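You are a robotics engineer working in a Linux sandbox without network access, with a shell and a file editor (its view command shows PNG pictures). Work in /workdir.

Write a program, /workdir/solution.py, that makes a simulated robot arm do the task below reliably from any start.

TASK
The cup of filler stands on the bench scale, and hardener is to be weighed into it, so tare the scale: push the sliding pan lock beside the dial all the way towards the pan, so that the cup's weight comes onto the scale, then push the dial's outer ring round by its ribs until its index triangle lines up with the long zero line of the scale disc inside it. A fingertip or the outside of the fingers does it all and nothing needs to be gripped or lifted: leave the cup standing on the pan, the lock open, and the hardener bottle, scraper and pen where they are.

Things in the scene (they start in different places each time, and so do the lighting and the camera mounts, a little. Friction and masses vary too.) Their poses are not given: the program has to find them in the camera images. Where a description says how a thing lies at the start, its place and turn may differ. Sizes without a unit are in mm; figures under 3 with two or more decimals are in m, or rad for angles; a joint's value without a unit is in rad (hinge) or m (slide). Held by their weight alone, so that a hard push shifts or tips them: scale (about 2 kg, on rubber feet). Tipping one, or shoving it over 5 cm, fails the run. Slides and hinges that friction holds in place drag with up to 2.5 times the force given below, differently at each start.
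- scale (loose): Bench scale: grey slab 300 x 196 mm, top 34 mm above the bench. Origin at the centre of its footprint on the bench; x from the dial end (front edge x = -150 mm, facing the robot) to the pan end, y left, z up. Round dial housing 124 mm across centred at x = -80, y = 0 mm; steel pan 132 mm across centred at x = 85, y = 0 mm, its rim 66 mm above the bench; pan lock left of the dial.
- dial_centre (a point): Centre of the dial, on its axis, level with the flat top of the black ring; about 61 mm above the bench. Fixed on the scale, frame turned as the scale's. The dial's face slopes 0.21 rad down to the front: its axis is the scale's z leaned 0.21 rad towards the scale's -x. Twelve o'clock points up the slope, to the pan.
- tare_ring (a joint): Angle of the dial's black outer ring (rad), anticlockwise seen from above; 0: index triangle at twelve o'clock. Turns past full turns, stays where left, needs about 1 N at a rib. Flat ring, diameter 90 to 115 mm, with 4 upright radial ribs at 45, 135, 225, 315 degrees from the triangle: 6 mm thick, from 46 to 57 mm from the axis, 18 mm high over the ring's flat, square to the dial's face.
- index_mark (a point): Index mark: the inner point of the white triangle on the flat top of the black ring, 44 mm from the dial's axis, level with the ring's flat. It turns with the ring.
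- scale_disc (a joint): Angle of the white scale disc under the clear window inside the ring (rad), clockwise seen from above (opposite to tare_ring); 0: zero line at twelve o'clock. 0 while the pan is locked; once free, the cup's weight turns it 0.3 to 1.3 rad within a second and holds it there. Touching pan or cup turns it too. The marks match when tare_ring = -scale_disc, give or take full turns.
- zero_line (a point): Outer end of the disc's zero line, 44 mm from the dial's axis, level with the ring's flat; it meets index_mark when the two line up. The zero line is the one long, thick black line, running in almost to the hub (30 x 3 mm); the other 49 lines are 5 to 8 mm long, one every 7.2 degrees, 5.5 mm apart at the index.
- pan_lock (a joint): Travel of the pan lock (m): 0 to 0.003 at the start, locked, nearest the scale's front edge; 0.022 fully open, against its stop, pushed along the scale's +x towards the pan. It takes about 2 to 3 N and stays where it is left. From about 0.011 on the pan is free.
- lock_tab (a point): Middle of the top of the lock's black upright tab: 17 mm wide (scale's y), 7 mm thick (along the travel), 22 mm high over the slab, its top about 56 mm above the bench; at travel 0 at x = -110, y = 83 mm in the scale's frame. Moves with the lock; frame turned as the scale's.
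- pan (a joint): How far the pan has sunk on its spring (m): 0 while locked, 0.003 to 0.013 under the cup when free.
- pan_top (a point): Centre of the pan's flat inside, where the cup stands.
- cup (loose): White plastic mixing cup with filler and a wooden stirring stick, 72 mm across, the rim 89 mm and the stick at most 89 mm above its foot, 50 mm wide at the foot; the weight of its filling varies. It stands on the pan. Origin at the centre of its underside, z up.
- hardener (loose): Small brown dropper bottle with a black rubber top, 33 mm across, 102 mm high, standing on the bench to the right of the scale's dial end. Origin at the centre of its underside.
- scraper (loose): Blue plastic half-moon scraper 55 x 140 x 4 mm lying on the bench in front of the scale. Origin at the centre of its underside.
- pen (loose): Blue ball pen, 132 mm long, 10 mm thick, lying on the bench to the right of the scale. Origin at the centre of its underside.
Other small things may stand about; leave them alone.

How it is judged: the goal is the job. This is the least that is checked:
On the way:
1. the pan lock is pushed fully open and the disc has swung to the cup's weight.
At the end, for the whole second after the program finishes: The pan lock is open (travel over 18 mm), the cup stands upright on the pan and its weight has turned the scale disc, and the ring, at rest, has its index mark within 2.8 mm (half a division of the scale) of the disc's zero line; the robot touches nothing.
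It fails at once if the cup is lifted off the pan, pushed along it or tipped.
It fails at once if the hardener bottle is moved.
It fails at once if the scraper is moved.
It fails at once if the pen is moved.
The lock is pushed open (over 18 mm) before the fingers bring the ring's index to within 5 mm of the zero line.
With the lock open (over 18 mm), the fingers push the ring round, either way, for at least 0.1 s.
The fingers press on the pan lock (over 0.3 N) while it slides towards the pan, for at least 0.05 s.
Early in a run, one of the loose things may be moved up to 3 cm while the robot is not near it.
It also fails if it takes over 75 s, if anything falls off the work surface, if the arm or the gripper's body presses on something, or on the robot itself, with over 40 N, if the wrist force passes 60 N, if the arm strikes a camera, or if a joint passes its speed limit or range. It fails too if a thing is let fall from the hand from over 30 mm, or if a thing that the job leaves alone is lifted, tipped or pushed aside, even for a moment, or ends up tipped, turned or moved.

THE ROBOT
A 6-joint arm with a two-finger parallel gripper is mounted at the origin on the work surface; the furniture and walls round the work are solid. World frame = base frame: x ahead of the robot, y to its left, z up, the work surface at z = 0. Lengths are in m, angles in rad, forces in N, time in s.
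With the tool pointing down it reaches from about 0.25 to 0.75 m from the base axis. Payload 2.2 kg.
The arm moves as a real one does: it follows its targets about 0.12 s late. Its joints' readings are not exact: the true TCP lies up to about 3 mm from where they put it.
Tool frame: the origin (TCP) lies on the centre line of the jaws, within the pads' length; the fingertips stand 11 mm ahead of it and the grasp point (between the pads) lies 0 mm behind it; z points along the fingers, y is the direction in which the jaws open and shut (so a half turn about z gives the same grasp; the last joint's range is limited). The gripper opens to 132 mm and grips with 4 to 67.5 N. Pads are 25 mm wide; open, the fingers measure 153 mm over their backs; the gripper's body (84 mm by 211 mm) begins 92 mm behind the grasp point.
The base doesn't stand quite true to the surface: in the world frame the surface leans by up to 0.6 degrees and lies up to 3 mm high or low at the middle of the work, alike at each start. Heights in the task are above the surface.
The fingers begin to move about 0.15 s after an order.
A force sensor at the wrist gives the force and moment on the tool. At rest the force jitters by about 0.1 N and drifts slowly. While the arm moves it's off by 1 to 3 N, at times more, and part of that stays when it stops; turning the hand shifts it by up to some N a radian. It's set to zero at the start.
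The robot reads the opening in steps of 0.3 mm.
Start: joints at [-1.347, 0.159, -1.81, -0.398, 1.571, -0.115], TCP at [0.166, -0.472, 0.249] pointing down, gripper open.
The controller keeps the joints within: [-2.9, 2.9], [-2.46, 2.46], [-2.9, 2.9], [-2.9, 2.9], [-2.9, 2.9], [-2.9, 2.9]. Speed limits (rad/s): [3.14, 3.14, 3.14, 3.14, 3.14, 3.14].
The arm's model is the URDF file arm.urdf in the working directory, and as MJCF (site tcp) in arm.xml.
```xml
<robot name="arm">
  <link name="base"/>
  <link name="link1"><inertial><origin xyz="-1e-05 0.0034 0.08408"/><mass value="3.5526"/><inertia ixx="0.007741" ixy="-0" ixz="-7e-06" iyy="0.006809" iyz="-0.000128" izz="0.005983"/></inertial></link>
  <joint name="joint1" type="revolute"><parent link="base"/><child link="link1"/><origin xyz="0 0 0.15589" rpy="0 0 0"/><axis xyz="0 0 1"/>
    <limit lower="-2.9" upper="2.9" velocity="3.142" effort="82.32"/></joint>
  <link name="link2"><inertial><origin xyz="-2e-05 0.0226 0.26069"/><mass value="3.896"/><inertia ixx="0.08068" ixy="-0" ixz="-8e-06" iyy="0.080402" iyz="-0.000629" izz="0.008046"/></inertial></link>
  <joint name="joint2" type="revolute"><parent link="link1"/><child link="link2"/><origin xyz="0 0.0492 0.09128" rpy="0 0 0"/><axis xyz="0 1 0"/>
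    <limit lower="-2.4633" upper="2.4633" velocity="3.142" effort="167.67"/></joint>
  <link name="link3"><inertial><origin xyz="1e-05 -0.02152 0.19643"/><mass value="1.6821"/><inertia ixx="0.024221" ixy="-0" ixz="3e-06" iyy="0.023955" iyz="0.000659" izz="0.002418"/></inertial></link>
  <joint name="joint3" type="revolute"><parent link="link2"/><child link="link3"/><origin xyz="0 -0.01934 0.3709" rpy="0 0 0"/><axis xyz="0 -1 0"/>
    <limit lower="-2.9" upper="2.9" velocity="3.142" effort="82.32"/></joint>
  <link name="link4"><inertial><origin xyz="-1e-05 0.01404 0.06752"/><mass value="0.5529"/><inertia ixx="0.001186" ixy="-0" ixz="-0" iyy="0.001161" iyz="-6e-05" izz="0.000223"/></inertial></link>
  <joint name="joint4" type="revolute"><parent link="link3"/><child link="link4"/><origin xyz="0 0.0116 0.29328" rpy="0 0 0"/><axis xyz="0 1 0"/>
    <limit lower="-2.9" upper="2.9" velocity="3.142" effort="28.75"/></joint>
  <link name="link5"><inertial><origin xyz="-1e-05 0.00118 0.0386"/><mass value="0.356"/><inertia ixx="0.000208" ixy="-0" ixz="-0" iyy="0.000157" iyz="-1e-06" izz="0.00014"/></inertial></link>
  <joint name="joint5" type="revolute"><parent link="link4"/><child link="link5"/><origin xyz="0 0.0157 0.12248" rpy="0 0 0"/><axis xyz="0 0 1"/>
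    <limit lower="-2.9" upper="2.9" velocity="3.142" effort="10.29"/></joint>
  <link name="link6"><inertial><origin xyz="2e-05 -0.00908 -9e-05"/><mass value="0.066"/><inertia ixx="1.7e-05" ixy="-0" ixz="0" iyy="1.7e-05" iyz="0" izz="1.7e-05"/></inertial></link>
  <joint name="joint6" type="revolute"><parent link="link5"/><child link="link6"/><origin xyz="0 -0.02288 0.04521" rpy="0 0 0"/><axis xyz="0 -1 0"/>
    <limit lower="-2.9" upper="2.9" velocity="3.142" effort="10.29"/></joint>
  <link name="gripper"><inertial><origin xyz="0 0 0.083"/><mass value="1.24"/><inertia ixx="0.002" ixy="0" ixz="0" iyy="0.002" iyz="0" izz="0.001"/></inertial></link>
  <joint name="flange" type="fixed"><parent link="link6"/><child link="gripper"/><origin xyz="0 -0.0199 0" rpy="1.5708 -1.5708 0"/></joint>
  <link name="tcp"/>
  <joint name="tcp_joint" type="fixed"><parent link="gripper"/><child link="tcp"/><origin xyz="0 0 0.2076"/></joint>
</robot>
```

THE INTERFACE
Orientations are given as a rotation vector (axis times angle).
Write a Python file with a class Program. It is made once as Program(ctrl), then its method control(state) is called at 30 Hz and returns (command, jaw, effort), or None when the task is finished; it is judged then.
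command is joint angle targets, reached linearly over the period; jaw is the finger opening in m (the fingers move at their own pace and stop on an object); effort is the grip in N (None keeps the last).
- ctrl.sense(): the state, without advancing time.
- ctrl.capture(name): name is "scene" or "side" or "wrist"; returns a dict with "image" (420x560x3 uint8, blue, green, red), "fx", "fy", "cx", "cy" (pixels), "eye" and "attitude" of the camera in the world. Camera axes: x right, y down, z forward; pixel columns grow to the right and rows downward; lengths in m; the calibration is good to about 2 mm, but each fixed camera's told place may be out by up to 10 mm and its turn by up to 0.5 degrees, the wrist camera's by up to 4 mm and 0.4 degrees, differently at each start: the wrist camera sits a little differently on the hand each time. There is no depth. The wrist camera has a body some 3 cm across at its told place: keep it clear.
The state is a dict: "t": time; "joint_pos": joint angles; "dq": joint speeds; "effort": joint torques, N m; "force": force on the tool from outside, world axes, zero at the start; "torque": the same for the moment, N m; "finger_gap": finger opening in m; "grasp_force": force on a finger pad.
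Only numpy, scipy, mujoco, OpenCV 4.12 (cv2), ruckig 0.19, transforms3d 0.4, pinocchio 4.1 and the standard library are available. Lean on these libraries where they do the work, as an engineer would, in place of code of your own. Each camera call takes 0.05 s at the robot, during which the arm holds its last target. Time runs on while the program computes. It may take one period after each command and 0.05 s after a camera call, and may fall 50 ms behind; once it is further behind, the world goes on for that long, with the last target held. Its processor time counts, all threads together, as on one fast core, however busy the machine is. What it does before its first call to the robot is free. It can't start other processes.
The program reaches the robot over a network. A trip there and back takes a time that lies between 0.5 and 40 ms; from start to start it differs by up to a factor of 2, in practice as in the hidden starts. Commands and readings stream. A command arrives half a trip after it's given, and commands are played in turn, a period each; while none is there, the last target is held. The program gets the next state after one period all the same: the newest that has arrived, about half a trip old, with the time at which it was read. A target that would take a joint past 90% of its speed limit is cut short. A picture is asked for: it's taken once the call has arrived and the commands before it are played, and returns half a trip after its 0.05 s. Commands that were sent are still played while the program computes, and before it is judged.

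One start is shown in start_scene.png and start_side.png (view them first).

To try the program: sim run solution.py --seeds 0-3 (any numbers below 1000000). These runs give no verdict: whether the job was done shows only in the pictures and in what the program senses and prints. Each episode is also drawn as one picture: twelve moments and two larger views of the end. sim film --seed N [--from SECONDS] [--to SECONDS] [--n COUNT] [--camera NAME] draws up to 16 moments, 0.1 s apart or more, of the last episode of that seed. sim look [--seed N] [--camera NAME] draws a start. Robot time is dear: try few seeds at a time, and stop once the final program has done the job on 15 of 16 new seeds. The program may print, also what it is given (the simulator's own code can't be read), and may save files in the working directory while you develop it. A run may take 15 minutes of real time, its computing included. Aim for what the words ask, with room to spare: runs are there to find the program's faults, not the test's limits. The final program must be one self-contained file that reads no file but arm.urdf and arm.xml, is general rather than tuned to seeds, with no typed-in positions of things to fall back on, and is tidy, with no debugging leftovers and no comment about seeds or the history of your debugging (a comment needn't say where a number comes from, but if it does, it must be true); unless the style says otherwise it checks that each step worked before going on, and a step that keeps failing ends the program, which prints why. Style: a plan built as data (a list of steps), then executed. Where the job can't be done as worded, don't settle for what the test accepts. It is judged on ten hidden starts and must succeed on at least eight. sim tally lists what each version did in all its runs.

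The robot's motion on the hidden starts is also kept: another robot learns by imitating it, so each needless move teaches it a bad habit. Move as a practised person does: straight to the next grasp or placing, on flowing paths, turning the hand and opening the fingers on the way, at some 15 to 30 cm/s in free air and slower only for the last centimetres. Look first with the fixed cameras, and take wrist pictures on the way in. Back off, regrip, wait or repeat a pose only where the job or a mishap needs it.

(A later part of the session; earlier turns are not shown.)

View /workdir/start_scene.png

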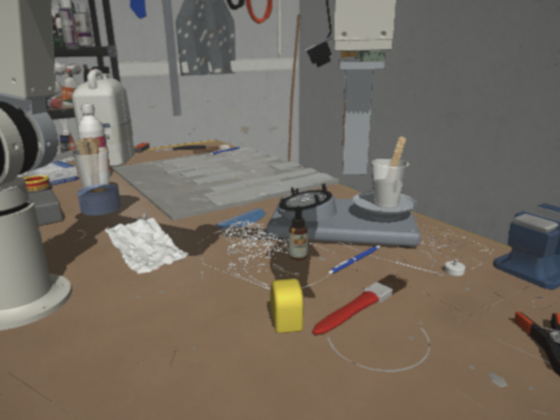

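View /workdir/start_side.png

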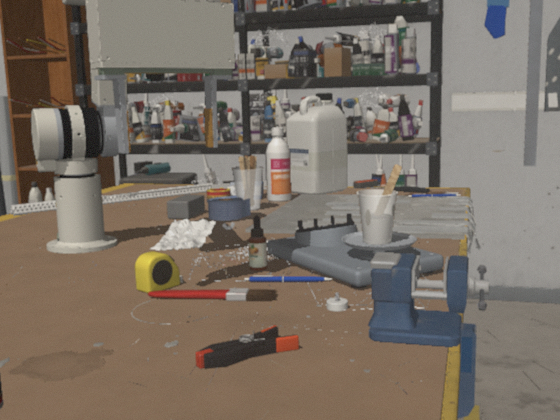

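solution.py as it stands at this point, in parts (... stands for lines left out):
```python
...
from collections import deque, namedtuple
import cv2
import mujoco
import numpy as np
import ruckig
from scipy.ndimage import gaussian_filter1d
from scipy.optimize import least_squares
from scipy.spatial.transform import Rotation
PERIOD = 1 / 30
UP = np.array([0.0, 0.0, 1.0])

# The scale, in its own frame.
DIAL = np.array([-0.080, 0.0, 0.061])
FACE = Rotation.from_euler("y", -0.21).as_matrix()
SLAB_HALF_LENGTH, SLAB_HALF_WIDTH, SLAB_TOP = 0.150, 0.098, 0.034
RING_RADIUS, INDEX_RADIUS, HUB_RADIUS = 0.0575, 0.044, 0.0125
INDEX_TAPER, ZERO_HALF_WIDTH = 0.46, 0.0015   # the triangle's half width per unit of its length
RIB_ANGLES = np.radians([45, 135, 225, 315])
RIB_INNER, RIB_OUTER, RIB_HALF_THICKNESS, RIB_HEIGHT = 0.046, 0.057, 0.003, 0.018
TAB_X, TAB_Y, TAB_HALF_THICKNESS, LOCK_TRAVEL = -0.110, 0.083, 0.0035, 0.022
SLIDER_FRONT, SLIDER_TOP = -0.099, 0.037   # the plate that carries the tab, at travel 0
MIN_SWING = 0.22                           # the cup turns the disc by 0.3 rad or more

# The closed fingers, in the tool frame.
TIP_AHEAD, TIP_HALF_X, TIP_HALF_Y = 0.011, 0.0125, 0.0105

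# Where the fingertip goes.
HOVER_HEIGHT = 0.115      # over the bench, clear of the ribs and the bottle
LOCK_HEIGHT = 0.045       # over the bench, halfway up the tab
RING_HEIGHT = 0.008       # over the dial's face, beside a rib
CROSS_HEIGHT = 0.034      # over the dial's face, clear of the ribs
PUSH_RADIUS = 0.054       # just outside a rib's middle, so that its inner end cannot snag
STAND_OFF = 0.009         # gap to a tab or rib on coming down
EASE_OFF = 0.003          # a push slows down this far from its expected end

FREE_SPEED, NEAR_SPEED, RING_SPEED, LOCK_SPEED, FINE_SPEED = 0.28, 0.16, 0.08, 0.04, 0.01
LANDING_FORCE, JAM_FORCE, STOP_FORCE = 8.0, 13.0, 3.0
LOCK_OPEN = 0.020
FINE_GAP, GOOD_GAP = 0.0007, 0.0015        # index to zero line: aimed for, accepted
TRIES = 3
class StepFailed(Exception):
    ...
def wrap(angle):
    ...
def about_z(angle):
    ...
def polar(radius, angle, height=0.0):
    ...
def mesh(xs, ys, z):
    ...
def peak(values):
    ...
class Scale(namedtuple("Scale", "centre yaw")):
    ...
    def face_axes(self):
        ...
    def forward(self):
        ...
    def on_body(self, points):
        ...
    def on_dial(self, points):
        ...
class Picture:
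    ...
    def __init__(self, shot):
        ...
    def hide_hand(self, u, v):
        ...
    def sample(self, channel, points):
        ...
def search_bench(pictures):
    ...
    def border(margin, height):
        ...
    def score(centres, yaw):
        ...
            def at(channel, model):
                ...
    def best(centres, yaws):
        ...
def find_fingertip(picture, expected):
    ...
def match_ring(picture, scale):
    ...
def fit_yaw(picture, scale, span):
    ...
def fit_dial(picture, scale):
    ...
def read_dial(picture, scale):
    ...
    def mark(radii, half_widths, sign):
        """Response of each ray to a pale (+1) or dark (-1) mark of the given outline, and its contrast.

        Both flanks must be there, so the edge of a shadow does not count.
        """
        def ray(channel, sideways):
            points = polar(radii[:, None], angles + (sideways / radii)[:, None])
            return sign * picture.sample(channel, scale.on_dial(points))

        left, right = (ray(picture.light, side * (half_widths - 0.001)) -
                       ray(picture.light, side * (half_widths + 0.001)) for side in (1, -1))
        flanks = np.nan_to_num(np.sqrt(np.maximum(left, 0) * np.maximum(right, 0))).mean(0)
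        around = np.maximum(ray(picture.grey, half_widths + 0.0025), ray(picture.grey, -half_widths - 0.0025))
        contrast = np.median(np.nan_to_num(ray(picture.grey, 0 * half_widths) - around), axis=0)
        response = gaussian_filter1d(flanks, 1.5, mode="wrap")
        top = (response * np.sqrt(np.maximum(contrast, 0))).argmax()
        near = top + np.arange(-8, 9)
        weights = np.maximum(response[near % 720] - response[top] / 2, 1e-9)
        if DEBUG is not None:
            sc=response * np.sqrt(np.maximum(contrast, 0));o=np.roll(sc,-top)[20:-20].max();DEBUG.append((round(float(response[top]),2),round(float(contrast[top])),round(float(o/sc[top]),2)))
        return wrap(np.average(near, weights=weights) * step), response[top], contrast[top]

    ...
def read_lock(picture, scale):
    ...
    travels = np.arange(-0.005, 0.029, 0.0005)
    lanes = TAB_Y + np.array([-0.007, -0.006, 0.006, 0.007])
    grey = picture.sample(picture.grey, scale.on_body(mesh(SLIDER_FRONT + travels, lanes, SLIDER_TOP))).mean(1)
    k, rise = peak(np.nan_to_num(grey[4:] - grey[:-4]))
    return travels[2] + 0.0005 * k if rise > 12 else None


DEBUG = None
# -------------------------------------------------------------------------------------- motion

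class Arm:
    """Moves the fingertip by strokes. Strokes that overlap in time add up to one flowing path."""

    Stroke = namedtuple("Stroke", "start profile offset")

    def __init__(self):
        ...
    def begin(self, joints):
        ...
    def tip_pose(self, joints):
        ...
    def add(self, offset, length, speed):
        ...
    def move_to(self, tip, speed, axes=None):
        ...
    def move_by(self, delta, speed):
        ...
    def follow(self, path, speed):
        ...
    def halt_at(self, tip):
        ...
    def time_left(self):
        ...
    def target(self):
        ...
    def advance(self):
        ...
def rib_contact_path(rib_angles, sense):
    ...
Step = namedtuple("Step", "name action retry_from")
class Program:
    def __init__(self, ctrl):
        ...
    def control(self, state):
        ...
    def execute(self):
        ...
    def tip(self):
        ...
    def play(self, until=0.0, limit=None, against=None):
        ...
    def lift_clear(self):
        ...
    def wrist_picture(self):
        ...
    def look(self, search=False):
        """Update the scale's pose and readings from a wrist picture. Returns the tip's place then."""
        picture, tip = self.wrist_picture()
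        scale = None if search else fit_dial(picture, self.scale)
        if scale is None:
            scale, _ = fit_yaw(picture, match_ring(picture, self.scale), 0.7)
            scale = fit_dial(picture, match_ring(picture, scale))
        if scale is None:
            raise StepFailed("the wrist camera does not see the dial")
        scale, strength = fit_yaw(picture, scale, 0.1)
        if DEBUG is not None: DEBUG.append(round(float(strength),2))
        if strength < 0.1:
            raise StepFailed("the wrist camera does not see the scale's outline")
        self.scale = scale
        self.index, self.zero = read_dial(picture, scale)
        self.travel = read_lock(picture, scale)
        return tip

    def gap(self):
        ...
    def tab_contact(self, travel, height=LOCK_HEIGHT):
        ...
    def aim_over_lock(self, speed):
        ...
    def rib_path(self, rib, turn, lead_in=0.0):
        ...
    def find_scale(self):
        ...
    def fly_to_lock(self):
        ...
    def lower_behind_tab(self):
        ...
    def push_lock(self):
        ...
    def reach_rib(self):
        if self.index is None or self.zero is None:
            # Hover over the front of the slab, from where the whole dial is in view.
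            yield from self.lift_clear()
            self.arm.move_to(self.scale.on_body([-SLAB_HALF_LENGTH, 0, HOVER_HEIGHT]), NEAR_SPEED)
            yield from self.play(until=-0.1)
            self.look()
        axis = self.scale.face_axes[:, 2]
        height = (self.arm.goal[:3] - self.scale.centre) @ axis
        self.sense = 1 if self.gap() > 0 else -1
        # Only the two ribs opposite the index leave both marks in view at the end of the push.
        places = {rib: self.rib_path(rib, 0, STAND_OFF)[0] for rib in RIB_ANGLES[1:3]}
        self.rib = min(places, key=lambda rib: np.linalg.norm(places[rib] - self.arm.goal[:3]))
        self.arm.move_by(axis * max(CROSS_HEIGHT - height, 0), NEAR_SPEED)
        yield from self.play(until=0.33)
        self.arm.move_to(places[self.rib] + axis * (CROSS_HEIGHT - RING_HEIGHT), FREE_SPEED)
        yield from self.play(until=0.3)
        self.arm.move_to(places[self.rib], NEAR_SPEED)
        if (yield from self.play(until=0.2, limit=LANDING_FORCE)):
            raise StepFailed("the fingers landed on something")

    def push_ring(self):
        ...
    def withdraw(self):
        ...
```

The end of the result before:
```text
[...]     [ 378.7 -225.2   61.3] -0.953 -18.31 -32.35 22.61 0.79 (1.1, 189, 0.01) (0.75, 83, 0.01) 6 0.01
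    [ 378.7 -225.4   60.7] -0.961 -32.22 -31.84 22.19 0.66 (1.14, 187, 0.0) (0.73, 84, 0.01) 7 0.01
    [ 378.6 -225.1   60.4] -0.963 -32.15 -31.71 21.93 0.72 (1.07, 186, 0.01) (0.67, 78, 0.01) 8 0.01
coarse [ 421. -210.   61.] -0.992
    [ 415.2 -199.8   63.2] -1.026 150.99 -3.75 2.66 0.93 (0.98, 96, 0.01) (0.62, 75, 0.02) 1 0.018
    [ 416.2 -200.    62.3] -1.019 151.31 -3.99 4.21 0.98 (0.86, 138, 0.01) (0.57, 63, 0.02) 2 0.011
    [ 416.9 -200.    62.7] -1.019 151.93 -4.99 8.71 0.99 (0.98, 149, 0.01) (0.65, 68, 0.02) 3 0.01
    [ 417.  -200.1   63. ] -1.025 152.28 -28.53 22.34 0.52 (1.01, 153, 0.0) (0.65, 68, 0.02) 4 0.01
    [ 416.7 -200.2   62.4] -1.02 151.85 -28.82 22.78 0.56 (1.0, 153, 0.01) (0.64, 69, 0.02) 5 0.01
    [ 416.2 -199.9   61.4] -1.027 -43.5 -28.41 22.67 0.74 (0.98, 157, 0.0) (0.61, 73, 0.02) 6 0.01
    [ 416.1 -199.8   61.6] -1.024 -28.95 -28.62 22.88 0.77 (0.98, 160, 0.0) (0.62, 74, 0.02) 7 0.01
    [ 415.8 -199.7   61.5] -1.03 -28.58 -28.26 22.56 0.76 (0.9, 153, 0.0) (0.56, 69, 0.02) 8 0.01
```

```bash
cd /workdir; cat solution.py dev/tail.py > dev/dbg.py; sim run dev/dbg.py --seeds 1-4; python dev/plot.py 4 3.4 5.2 | head -70
```

View /workdir/pics/a.png

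```text
seed 1: ran (11.84 s)
  peaks (forces smoothed over 0.04 s; joint_speed as a share of its limit): {'wrist_N': 10.4, 'joint_speed': 0.24}
  printed:
      t=1.73 [ 415.1 -199.8   63.5] -1.03 idx 151.23 zero -3.52 lock 2.43 tip [-74.3 -65.3 157.7] F [-1.2  0.2  0.1] 0.93 (0.98, 95, 0.01) (0.62, 75, 0.02)
      t=2.18 [ 415.7 -199.7   61.8] -1.023 idx None zero -3.88 lock 3.42 tip [-119.2   34.7  129.6] F [ 1.3  2.4 -0.7] 0.96 (0.03, 6, 0.28) (0.55, 66, 0.02)
      t=4.53 [ 416.8 -200.2   62.4] -1.02 idx 151.99 zero -28.82 lock 22.82 tip [-103.8   82.6   44.2] F [-3.8  8.1  6.5] 0.56 (1.04, 155, 0.01) (0.64, 69, 0.02)
      t=8.58 [ 416.  -199.7   61.3] -1.027 idx -44.56 zero -28.42 lock 22.68 tip [-134.7   12.4   58.8] F [3.1 0.6 0.3] 0.77 (0.98, 156, 0.0) (0.62, 73, 0.01)
      t=9.38 [ 415.9 -199.4   61.4] -1.026 idx -28.6 zero -28.52 lock 22.75 tip [-136.5   -0.6   58.3] F [ 4.7 -1.   0.7] 0.81 (0.97, 160, 0.0) (0.61, 74, 0.02)
      t=10.49 [ 415.7 -199.5   61.4] -1.027 idx -28.33 zero -28.46 lock 22.87 tip [-147.2    1.3  106.4] F [0.6 0.6 0.3] 0.81 (0.89, 151, 0.0) (0.57, 68, 0.02)
    Tared: the index is 0.1 mm from the zero line.
    /workdir/data/r_1799214209905703294.pkl
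seed 2: ran (11.2 s, 0.08 s of it while the program computed)
  peaks (forces smoothed over 0.04 s; joint_speed as a share of its limit): {'wrist_N': 12.07, 'joint_speed': 0.21}
  printed:
      t=1.98 [ 491.1 -230.9   60.5] -1.129 idx 70.99 zero -5.4 lock 1.45 tip [-99.4 -59.2 154.1] F [-1.3  1.  -1.6] 1.25 (0.66, 162, 0.01) (0.5, 75, 0.02)
      t=2.43 [ 491.  -231.    59.6] -1.126 idx 70.4 zero -5.35 lock 1.25 tip [-124.8   36.9  129.5] F [-0.7  0.3  0.1] 1.14 (0.95, 104, 0.01) (0.55, 76, 0.02)
      t=4.75 [ 491.6 -231.4   61.6] -1.125 idx 70.26 zero -39.29 lock 22.55 tip [-104.    82.9   42.9] F [-4.3  8.6  7.9] 0.67 (0.99, 111, 0.02) (0.87, 96, 0.02)
      t=7.97 [ 491.4 -231.5   60.9] -1.132 idx -28.58 zero -38.78 lock 22.28 tip [-114.1   48.3   62.9] F [-1.9 -0.1 -0.2] 1.02 (1.18, 111, 0.07) (0.8, 94, 0.02)
      t=8.69 [ 491.1 -231.5   60.9] -1.129 idx -38.45 zero -38.89 lock 22.11 tip [-104.6   54.2   65.1] F [0.5 2.6 0.5] 0.84 (1.26, 111, 0.01) (0.82, 96, 0.02)
      t=9.84 [ 490.7 -231.6   60.6] -1.127 idx -38.43 zero -39.08 lock 22.57 tip [-118.    50.5  112.2] F [-0.1 -0.   0. ] 1.17 (1.13, 106, 0.07) (0.74, 89, 0.02)
    Tared: the index is 0.5 mm from the zero line.
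    /workdir/data/r_1799214212677657457.pkl
seed 3: ran (11.41 s)
  peaks (forces smoothed over 0.04 s; joint_speed as a share of its limit): {'wrist_N': 11.1, 'joint_speed': 0.3}
  printed:
      t=1.59 [ 411.5 -261.3   64.6] -1.254 idx 108.65 zero -6.74 lock 3.21 tip [-74.1 -59.  160. ] F [-0.9 -1.9  1.3] 1.12 (0.92, 85, 0.13) (0.59, 70, 0.02)
      t=2.04 [ 411.6 -261.3   62.3] -1.261 idx 108.85 zero -5.98 lock 2.97 tip [-121.2   34.8  129.3] F [-1.6 -0.3  0. ] 0.99 (0.91, 179, 0.02) (0.6, 71, 0.01)
      t=4.37 [ 412.3 -262.    63.3] -1.25 idx 108.71 zero -47.12 lock 23.11 tip [-103.6   83.    43.8] F [-3.1  8.   6.9] 0.73 (1.02, 194, 0.01) (0.76, 81, 0.02)
      t=8.15 [ 411.9 -261.4   62. ] -1.255 idx -34.8 zero -46.92 lock 22.84 tip [-132.5  -23.6   59. ] F [-1.3 -1.9  0.4] 0.6 (0.82, 164, 0.01) (0.64, 78, 0.01)
      t=8.93 [ 411.7 -261.3   62. ] -1.256 idx -46.67 zero -46.76 lock 22.91 tip [-136.1  -12.2   58.2] F [-1.4 -2.5 -0.1] 0.68 (0.86, 167, 0.01) (0.63, 77, 0.01)
      t=10.06 [ 411.7 -261.4   61.8] -1.259 idx -46.43 zero -46.56 lock 22.8 tip [-146.   -17.6  105.6] F [-0.1  0.3 -0.4] 0.72 (0.82, 170, 0.01) (0.59, 73, 0.02)
    Tared: the index is 0.1 mm from the zero line.
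    /workdir/data/r_1799214210790284857.pkl
seed 4: ran (10.51 s)
  peaks (forces smoothed over 0.04 s; joint_speed as a share of its limit): {'wrist_N': 10.76, 'joint_speed': 0.28}
  printed:
      t=1.79 [ 438.8 -196.7   59.4] -1.022 idx 24.09 zero -7.45 lock 2.51 tip [-93.7 -70.4 159.5] F [ 1.6  0.1 -0.6] 1.24 (0.85, 157, 0.01) (0.67, 80, 0.02)
      t=2.24 [ 439.4 -197.2   58.3] -1.021 idx 23.17 zero -7.33 lock 2.95 tip [-129.4   33.2  129.1] F [ 0.  -0.2 -0.1] 0.81 (0.84, 142, 0.01) (0.67, 80, 0.01)
      t=4.63 [ 440.5 -197.9   59.7] -1.019 idx 22.54 zero -54.88 lock 22.8 tip [-103.8   82.5   43.4] F [-5.2  6.2  7.1] 0.69 (0.94, 151, 0.01) (0.82, 86, 0.02)
      t=7.28 [ 440.1 -198.1   59. ] -1.022 idx -40.44 zero -54.7 lock 22.71 tip [-102.7   55.5   65.5] F [-0.3  0.9  0.1] 0.78 (0.99, 152, 0.01) (0.77, 86, 0.02)
      t=8.03 [ 439.9 -197.8   59. ] -1.02 idx -54.81 zero -54.79 lock 22.77 tip [-89.9  58.7  67.9] F [-0.5  1.1 -0.6] 0.86 (1.0, 152, 0.0) (0.77, 84, 0.02)
      t=9.16 [ 439.7 -197.6   59.5] -1.02 idx -54.66 zero -54.76 lock 22.85 tip [-104.    57.5  114.4] F [0.4 0.3 0.5] 1.08 (0.9, 144, 0.01) (0.7, 80, 0.01)
    Tared: the index is 0.1 mm from the zero line.
    /workdir/data/r_1799214212337179743.pkl
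seed 1 drawn, picture: /workdir/pics/film_20_1.png
seed 2 drawn, picture: /workdir/pics/film_20_2.png
seed 3 drawn, picture: /workdir/pics/film_20_3.png
seed 4 drawn, picture: /workdir/pics/film_20_4.png
4 run
3.47 [-119.7   83.9   45.5] [-113.2   82.5   44.4] [-3.8  1.2  3.8]
3.53 [-116.8   83.8   45.4] [-110.6   82.5   44.4] [-4.4  1.1  3. ]
3.6 [-114.    83.5   45.1] [-108.6   82.5   44.4] [-3.2  2.4  1.7]
3.67 [-111.4   83.3   44.9] [-107.7   82.4   44.4] [-3.5  2.2  1.9]
3.73 [-109.3   83.1   44.7] [-107.4   82.4   44.4] [-3.1  2.9  1.7]
3.8 [-108.    82.8   44.6] [-107.1   82.4   44.4] [-3.1  3.1  1.7]
3.87 [-107.5   82.6   44.5] [-106.5   82.4   44.4] [-3.5  2.7  1.4]
3.93 [-107.2   82.5   44.4] [-105.9   82.4   44.4] [-3.7  2.6  1.6]
4.0 [-106.7   82.5   44.4] [-105.2   82.4   44.4] [-3.6  2.8  1.6]
4.07 [-106.1   82.5   44.4] [-104.5   82.4   44.4] [-3.7  3.1  1.7]
4.13 [-105.4   82.5   44.4] [-103.9   82.4   44.4] [-3.3  2.8  1.7]
4.2 [-104.7   82.5   44.4] [-103.2   82.4   44.4] [-3.1  2.6  1.7]
4.27 [-104.    82.5   44.4] [-102.5   82.4   44.4] [-3.1  2.9  1.8]
4.33 [-103.8   82.6   44.2] [-104.    82.5   44.3] [-8.2  1.4  6.1]
4.4 [-103.8   82.6   44.2] [-104.6   82.5   44.3] [-8.9  0.9  6.6]
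4.47 [-103.8   82.6   44.2] [-105.7   82.6   44.3] [-9.   1.   6.5]
4.53 [-103.8   82.6   44.2] [-106.6   82.6   44.3] [-8.9  1.   6.5]
4.65 [-103.8   82.6   44.2] [-107.    82.6   45. ] [-8.6  1.   6.6]
4.72 [-103.8   82.6   44.2] [-107.5   82.6   47.3] [-8.9  1.2  6.4]
4.78 [-103.8   82.6   44.2] [-108.6   82.6   52.4] [-8.7  1.5  5.8]
4.85 [-104.2   81.8   44.9] [-110.1   82.6   59.5] [-0.3  0.7 -0.8]
4.92 [-105.3   80.6   48.3] [-111.9   82.6   67.6] [-0.7  0.2 -1.2]
4.98 [-106.5   80.    55. ] [-113.5   82.5   75.5] [ 0.1 -0.8  0.8]
5.05 [-107.9   80.    63.1] [-114.5   82.1   82.2] [-0.8 -0.5  0.1]
5.12 [-109.6   79.8   71. ] [-113.7   80.3   86.6] [-0.4  0.5  0.6]
5.18 [-110.9   79.2   77.8] [-110.6   76.5   88.9] [-0.3  0.3  1.4]
3.47 [-113.3   84.1   45. ] [-108.    82.8   44. ] [-2.6  1.5  1.9]
3.53 [-110.6   83.8   44.7] [-107.    82.8   44. ] [-2.7  1.8  1.7]
3.6 [-108.5   83.5   44.5] [-106.7   82.8   44. ] [-2.5  1.7  1.6]
3.67 [-107.3   83.2   44.3] [-106.4   82.8   44. ] [-2.1  1.7  1.4]
3.73 [-106.7   83.    44.1] [-105.9   82.8   44. ] [-2.3  1.8  1.4]
3.8 [-106.4   82.9   44. ] [-105.2   82.8   44. ] [-2.7  2.   1.2]
3.87 [-106.    82.8   44. ] [-104.6   82.8   44. ] [-2.9  1.7  1.2]
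3.93 [-105.4   82.8   44. ] [-103.9   82.8   44. ] [-2.7  2.1  1.5]
4.0 [-104.7   82.8   44. ] [-103.2   82.8   44. ] [-2.4  2.1  1.5]
4.07 [-104.    82.8   44. ] [-102.6   82.8   44. ] [-2.4  2.   1.4]
4.13 [-103.7   82.9   43.9] [-103.7   82.9   43.9] [-6.4  0.7  4.7]
4.2 [-103.6   83.    43.8] [-104.1   82.9   43.9] [-8.4 -0.2  6.9]
4.27 [-103.6   83.    43.8] [-105.    82.9   43.9] [-8.6 -0.3  6.9]
4.33 [-103.6   83.    43.8] [-106.    82.9   43.9] [-8.6 -0.6  6.8]
4.45 [-103.6   83.    43.8] [-106.7   82.9   44.1] [-8.5 -0.5  7. ]
4.52 [-103.6   83.    43.8] [-107.1   82.9   45.4] [-8.6 -0.4  6.7]
4.58 [-103.6   83.    43.8] [-107.8   82.9   49.1] [-8.4 -0.2  6.9]
4.65 [-103.7   82.9   43.9] [-109.2   82.9   55.3] [-5.1  2.7  2.8]
4.72 [-104.3   81.6   45.5] [-110.8   82.9   63.1] [-0.4  0.3 -1.7]
4.78 [-105.3   80.6   50.6] [-112.6   82.9   71.4] [ 1.1 -0.7 -1.4]
4.85 [-106.8   80.5   58.5] [-114.    82.8   78.8] [-0.8 -0.1 -2.2]
4.92 [-108.5   80.6   66.9] [-114.2   81.9   84.6] [-0.3  0.  -1.1]
4.98 [-110.2   80.2   74.3] [-112.2   79.3   87.9] [-0.4 -0.2 -0.6]
5.05 [-111.    79.4   80.5] [-107.6   74.5   89.8] [ 0.5  0.1 -0.6]
5.12 [-110.9   78.9   85.4] [-100.6   67.7   91.4] [-0.3  1.1 -0.2]
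5.18 [-107.6   76.4   89.1] [-91.6  58.8  93.3] [-0.3  0.1 -0.2]
3.47 [-122.7   84.    45.1] [-116.1   82.5   43.6] [-2.5  1.6  1.9]
3.53 [-119.9   83.9   44.8] [-113.4   82.5   43.6] [-2.9  1.8  2.5]
3.6 [-117.1   83.7   44.5] [-110.8   82.5   43.6] [-2.9  2.7  2.3]
3.67 [-114.3   83.3   44.2] [-108.9   82.5   43.6] [-2.1  1.5  0.5]
3.73 [-111.6   82.9   43.9] [-107.9   82.5   43.6] [-1.4  2.   1.7]
3.8 [-109.4   82.7   43.8] [-107.6   82.5   43.6] [-1.5  1.7  1.2]
3.87 [-108.1   82.5   43.7] [-107.3   82.5   43.6] [-1.7  1.7  0.9]
3.93 [-107.6   82.4   43.6] [-106.8   82.4   43.6] [-1.7  1.8  0.8]
4.0 [-107.3   82.3   43.6] [-106.1   82.4   43.6] [-1.7  1.5  0.9]
4.07 [-106.8   82.3   43.6] [-105.4   82.4   43.6] [-2.   1.4  0.7]
4.13 [-106.2   82.3   43.6] [-104.8   82.4   43.6] [-1.4  1.3  1. ]
4.2 [-105.6   82.3   43.6] [-104.1   82.4   43.6] [-1.4  1.1  1.1]
4.27 [-104.9   82.3   43.6] [-103.4   82.4   43.6] [-1.5  1.1  0.8]
4.33 [-104.2   82.4   43.6] [-102.8   82.4   43.6] [-1.5  1.3  1. ]
4.4 [-103.8   82.4   43.5] [-103.8   82.4   43.5] [-5.4 -0.2  4.5]
4.47 [-103.7   82.5   43.4] [-104.2   82.4   43.5] [-7.9 -1.2  6.9]
4.53 [-103.8   82.5   43.4] [-105.1   82.4   43.5] [-7.9 -1.2  7. ]
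4.6 [-103.7   82.5   43.4] [-106.1   82.4   43.5] [-8.  -1.3  6.9]
```

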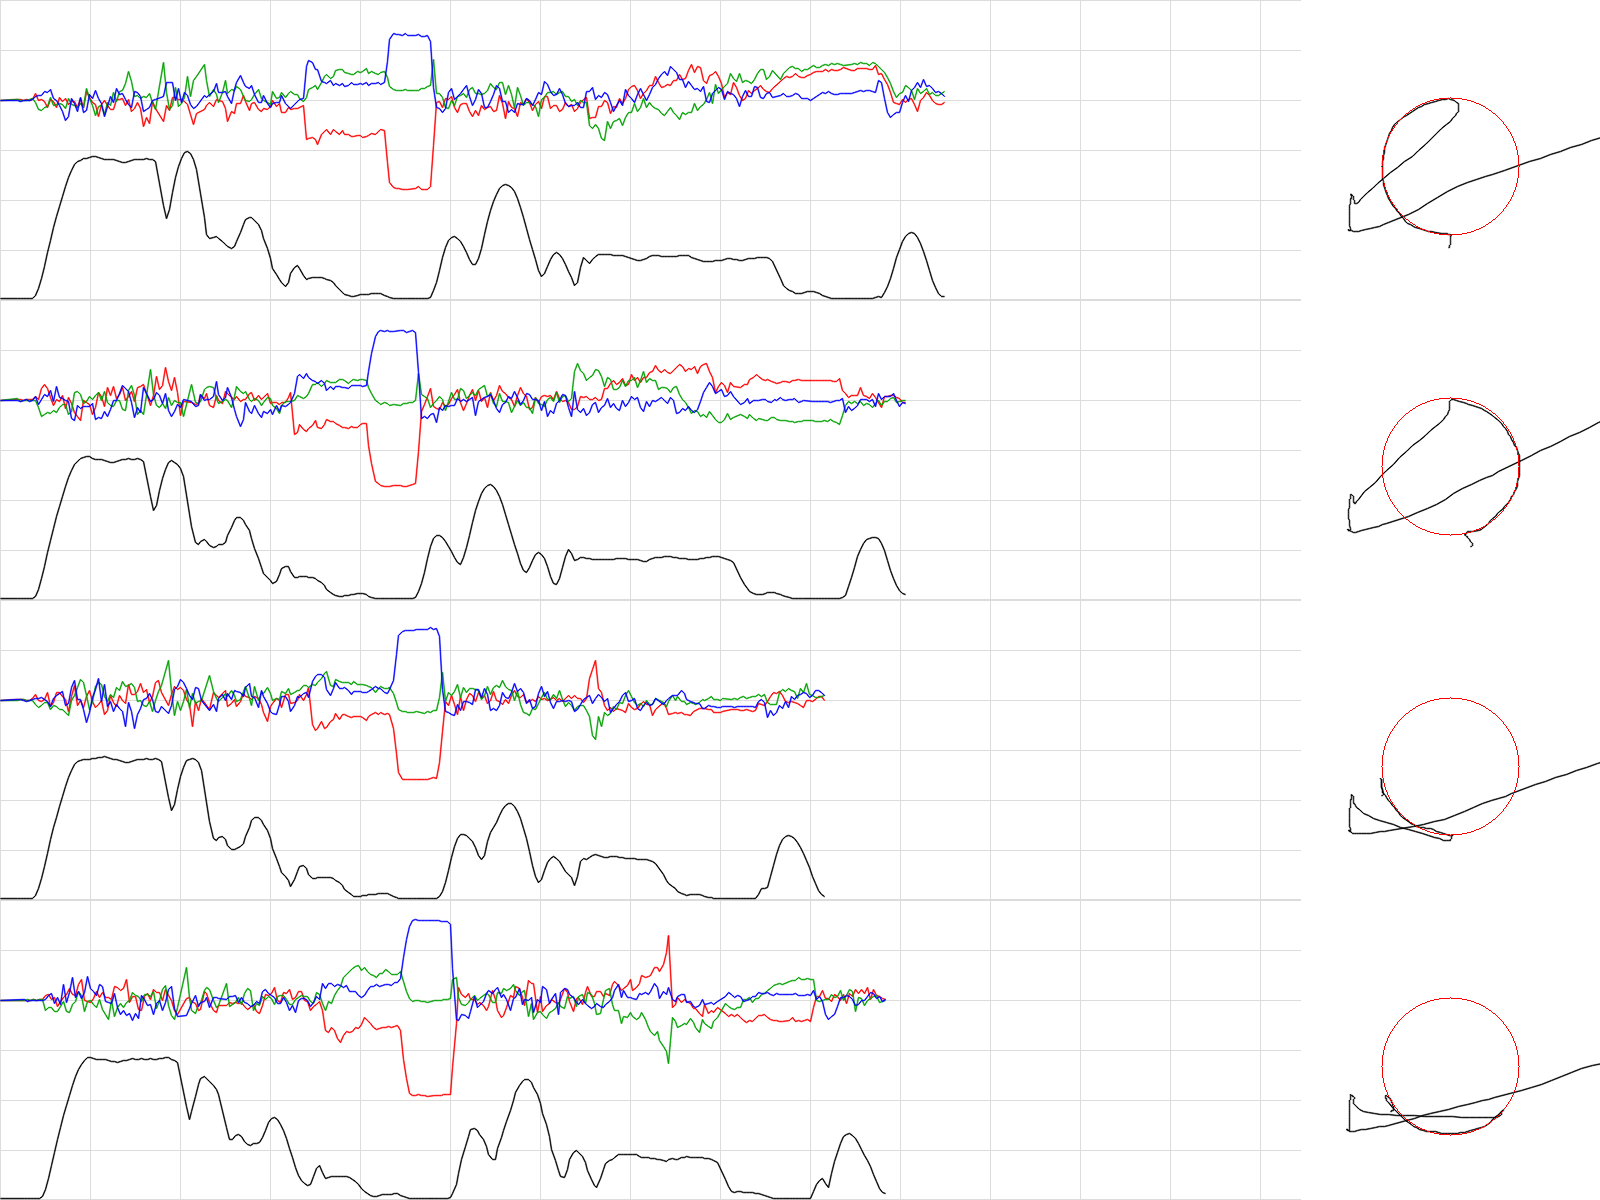

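```bash
cd /workdir; python - <<'E'
import re
s=open('solution.py').read()
s=s.replace("PUSH_RADIUS = 0.054       # just outside a rib's middle, so that its inner end cannot snag","PUSH_RADIUS = 0.058       # far enough out that a rib's inner end cannot wedge against the fingers")
s=re.sub(r"        if DEBUG is not None:\n.*\n","",s);s=re.sub(r"        if DEBUG is not None: .*\n","",s);s=s.replace("DEBUG = None\n","")
s=s.replace('''"""Response of each ray to a pale (+1) or dark (-1) mark of the given outline, and its contrast.
''','''"""Angle, edge strength and contrast of the best pale (+1) or dark (-1) mark of the given outline.
''')
s=s.replace('''INDEX_TAPER, ZERO_HALF_WIDTH = 0.46, 0.0015   # the triangle's half width per unit of its length
''','''INDEX_TAPER = 0.46                         # the triangle's half width per unit of its length
ZERO_HALF_WIDTH = 0.0015
''')
s=s.replace("SLIDER_FRONT, SLIDER_TOP = -0.099, 0.037   # the plate","SLIDER_FRONT, SLIDER_TOP = -0.0983, 0.037  # the plate")
a=s.index("        # Only the two ribs opposite");b=s.index("        self.rib = min(")
s=s[:a]+'''        # Take the nearest rib that brings the hand to rest on the dial's front or left, clear of the marks.
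        ends = (self.zero + RIB_ANGLES - self.sense * 0.3) % (2 * np.pi)
        places = {rib: self.rib_path(rib, 0, STAND_OFF)[0] for rib in RIB_ANGLES[(ends > 1.3) & (ends < 4.1)]}
'''+s[b:]
open('solution.py','w').write(s)
t=open('dev/tail.py').read()
open('dev/tail.py','w').write(t)
E
cat solution.py dev/tail.py > dev/dbg.py; sim run dev/dbg.py --seeds 2,4,5,6,7,8 2>&1 | grep -v drawn; python dev/plot.py 6
```

View /workdir/pics/a.png

```text
seed 2: ran (11.3 s, 0.08 s of it while the program computed)
  peaks (forces smoothed over 0.04 s; joint_speed as a share of its limit): {'wrist_N': 12.07, 'joint_speed': 0.21}
  printed:
      t=1.98 [ 491.1 -230.9   60.5] -1.129 idx 70.99 zero -5.4 lock 0.7 tip [-99.4 -59.2 154.1] F [-1.3  1.  -1.6]
      t=2.43 [ 491.  -231.    59.6] -1.126 idx 70.4 zero -5.35 lock 0.55 tip [-124.8   36.9  129.5] F [-0.7  0.3  0.1]
      t=4.75 [ 491.6 -231.4   61.6] -1.125 idx 70.26 zero -39.29 lock 21.93 tip [-104.    82.9   42.9] F [-4.3  8.6  7.9]
      t=8.03 [ 491.4 -231.7   60.8] -1.131 idx -28.46 zero -38.82 lock 21.58 tip [-113.8   53.    63.1] F [-2.8  0.3 -0.3]
      t=8.79 [ 491.2 -231.4   61.2] -1.125 idx -40.5 zero -39.24 lock 21.95 tip [-103.2   58.1   65.1] F [-1.1  1.4  1.3]
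      t=9.94 [ 490.7 -231.5   60.8] -1.128 idx -39.97 zero -38.98 lock 21.93 tip [-117.4   55.8  112.3] F [-0.1 -0.5 -0.4]
    Tared: the index is 0.8 mm from the zero line.
    /workdir/data/r_1799214277207704392.pkl
seed 4: ran (10.54 s)
  peaks (forces smoothed over 0.04 s; joint_speed as a share of its limit): {'wrist_N': 10.76, 'joint_speed': 0.28}
  printed:
      t=1.79 [ 438.8 -196.7   59.4] -1.022 idx 24.09 zero -7.45 lock 1.8 tip [-93.7 -70.4 159.5] F [ 1.6  0.1 -0.6]
      t=2.24 [ 439.4 -197.2   58.3] -1.021 idx 23.17 zero -7.33 lock 2.21 tip [-129.4   33.2  129.1] F [ 0.  -0.2 -0.1]
      t=4.63 [ 440.5 -197.9   59.7] -1.019 idx 22.54 zero -54.88 lock 22.12 tip [-103.8   82.5   43.4] F [-5.2  6.2  7.1]
      t=7.35 [ 439.9 -197.8   59.1] -1.023 idx -41.35 zero -54.71 lock 21.88 tip [-101.7   59.5   65.5] F [-0.4  0.6 -0.2]
      t=8.07 [ 440.  -197.8   59.3] -1.02 idx -54.64 zero -54.8 lock 23.54 tip [-89.5  62.3  67.7] F [-0.6  0.8 -0.7]
      t=9.19 [ 439.7 -197.6   59.3] -1.02 idx -54.33 zero -54.76 lock 22.09 tip [-103.6   61.3  114.6] F [0.2 0.3 0.4]
    Tared: the index is 0.3 mm from the zero line.
    /workdir/data/r_1799214276460785648.pkl
seed 5: ran (11.91 s)
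  peaks (forces smoothed over 0.04 s; joint_speed as a share of its limit): {'wrist_N': 10.13, 'joint_speed': 0.21}
  printed:
      t=1.86 [ 481.2 -246.    61.3] -1.279 idx 164.79 zero -5.72 lock 0.97 tip [-93.4 -54.3 153. ] F [ 0.2  0.1 -0.3]
      t=2.31 [ 481.3 -245.9   60.9] -1.272 idx 165.46 zero -6.06 lock 1.76 tip [-125.2   43.2  127.4] F [-0.  -1.2 -0.1]
      t=4.70 [ 482.3 -246.1   61.7] -1.273 idx 165.86 zero -42.32 lock 22.36 tip [-103.7   82.4   44.2] F [-2.3  7.7  6.5]
      t=8.55 [ 481.6 -246.    60.7] -1.279 idx -57.76 zero -42.07 lock 22.28 tip [-137.7   24.6   58.4] F [ 3.2  0.3 -0.2]
      t=9.43 [ 481.5 -245.7   60.5] -1.279 idx -41.9 zero -42.09 lock 22.28 tip [-142.     9.7   57.6] F [ 3.4 -1.2  0.3]
      t=10.56 [ 481.3 -246.    60.8] -1.281 idx -41.67 zero -41.8 lock 22.4 tip [-151.7   12.7  105.9] F [ 0.   0.4 -0.3]
    Tared: the index is 0.1 mm from the zero line.
    /workdir/data/r_1799214280097329669.pkl
seed 6: ran (10.92 s, 0.05 s of it while the program computed)
  peaks (forces smoothed over 0.04 s; joint_speed as a share of its limit): {'wrist_N': 12.7, 'joint_speed': 0.23}
  printed:
      t=1.85 [ 410.3 -194.5   64.5] -0.972 idx 68.25 zero -3.66 lock 1.16 tip [-81.7 -48.2 154.4] F [-1.  -0.3  0.7]
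      t=2.31 [ 410.6 -194.7   63.7] -0.969 idx 67.21 zero -3.75 lock 1.89 tip [-117.7   45.8  129.8] F [ 0.   1.2 -0.1]
      t=4.74 [ 411.5 -195.    64.3] -0.967 idx 67.1 zero -27.4 lock 22.08 tip [-103.7   82.7   44.2] F [-6.4  7.6  8. ]
      t=7.83 [ 411.  -194.8   63.7] -0.973 idx -19.41 zero -26.99 lock 21.84 tip [-122.4   44.2   60.6] F [-2.1  0.5 -0.7]
      t=8.40 [ 411.  -194.9   63.5] -0.974 idx -26.8 zero -26.92 lock 21.8 tip [-115.8   49.3   62.2] F [-2.2  1.   0.3]
      t=9.56 [ 410.7 -194.8   63.1] -0.972 idx -26.77 zero -27.04 lock 22.11 tip [-130.4   46.3  109.1] F [-0.3 -0.3  0.1]
    Tared: the index is 0.2 mm from the zero line.
    /workdir/data/r_1799214280278960419.pkl
seed 7: ran (11.35 s)
  peaks (forces smoothed over 0.04 s; joint_speed as a share of its limit): {'wrist_N': 12.15, 'joint_speed': 0.25}
  printed:
      t=1.50 [ 373.7 -256.9   63.5] -0.999 idx 95.6 zero -5.26 lock 1.28 tip [-78.3 -62.  163.5] F [0.2 1.4 0.7]
      t=1.96 [ 374.2 -256.8   61.4] -1.004 idx 95.64 zero -4.69 lock 1.15 tip [-115.6   39.2  133.7] F [ 1.9  1.8 -1.8]
      t=4.42 [ 375.7 -257.5   62.7] -0.995 idx 95.19 zero -36.45 lock 22.38 tip [-103.3   82.4   43.5] F [-5.4  7.9  7.6]
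      t=8.07 [ 375.  -256.6   60.7] -1.005 idx -24.95 zero -35.94 lock 21.64 tip [-129.6  -32.2   60.2] F [-1.2 -1.4  0.9]
      t=8.83 [ 375.  -256.5   60.8] -1.006 idx -36.13 zero -35.96 lock 21.85 tip [-134.7  -21.8   59.1] F [-0.8 -2.4  0.6]
      t=9.99 [ 374.6 -256.4   60.7] -1.006 idx -36.16 zero -36.0 lock 21.95 tip [-145.   -27.1  106. ] F [0.1 0.5 0.1]
    Tared: the index is 0.1 mm from the zero line.
    /workdir/data/r_1799214289433533917.pkl
seed 8: ran (11.12 s)
  peaks (forces smoothed over 0.04 s; joint_speed as a share of its limit): {'wrist_N': 11.04, 'joint_speed': 0.22}
  printed:
      t=1.82 [ 462.2 -223.4   61.7] -1.126 idx 64.84 zero -6.69 lock 2.31 tip [-88.3 -57.9 156.6] F [-0.9  0.8  1.1]
      t=2.28 [ 461.9 -223.5   61.8] -1.131 idx 64.42 zero -6.23 lock 2.08 tip [-123.3   38.9  127.3] F [1.6 0.8 0.3]
      t=4.60 [ 462.5 -224.2   63.2] -1.122 idx 63.92 zero -48.68 lock 22.28 tip [-103.6   83.2   43.5] F [-2.9  8.6  7. ]
      t=7.92 [ 462.3 -224.4   62.5] -1.124 idx -37.24 zero -48.49 lock 22.11 tip [-106.2   57.9   64.6] F [-2.6  0.2 -0.6]
      t=8.64 [ 462.1 -224.2   62.7] -1.125 idx -48.81 zero -48.43 lock 21.86 tip [-95.4  60.9  66.4] F [-3.2  1.4 -0.1]
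      t=9.76 [ 461.7 -224.2   62.8] -1.125 idx -48.67 zero -48.42 lock 22.26 tip [-109.7   60.1  113.6] F [0.4 0.3 0.3]
    Tared: the index is 0.2 mm from the zero line.
    /workdir/data/r_1799214291219913245.pkl
6 run
```

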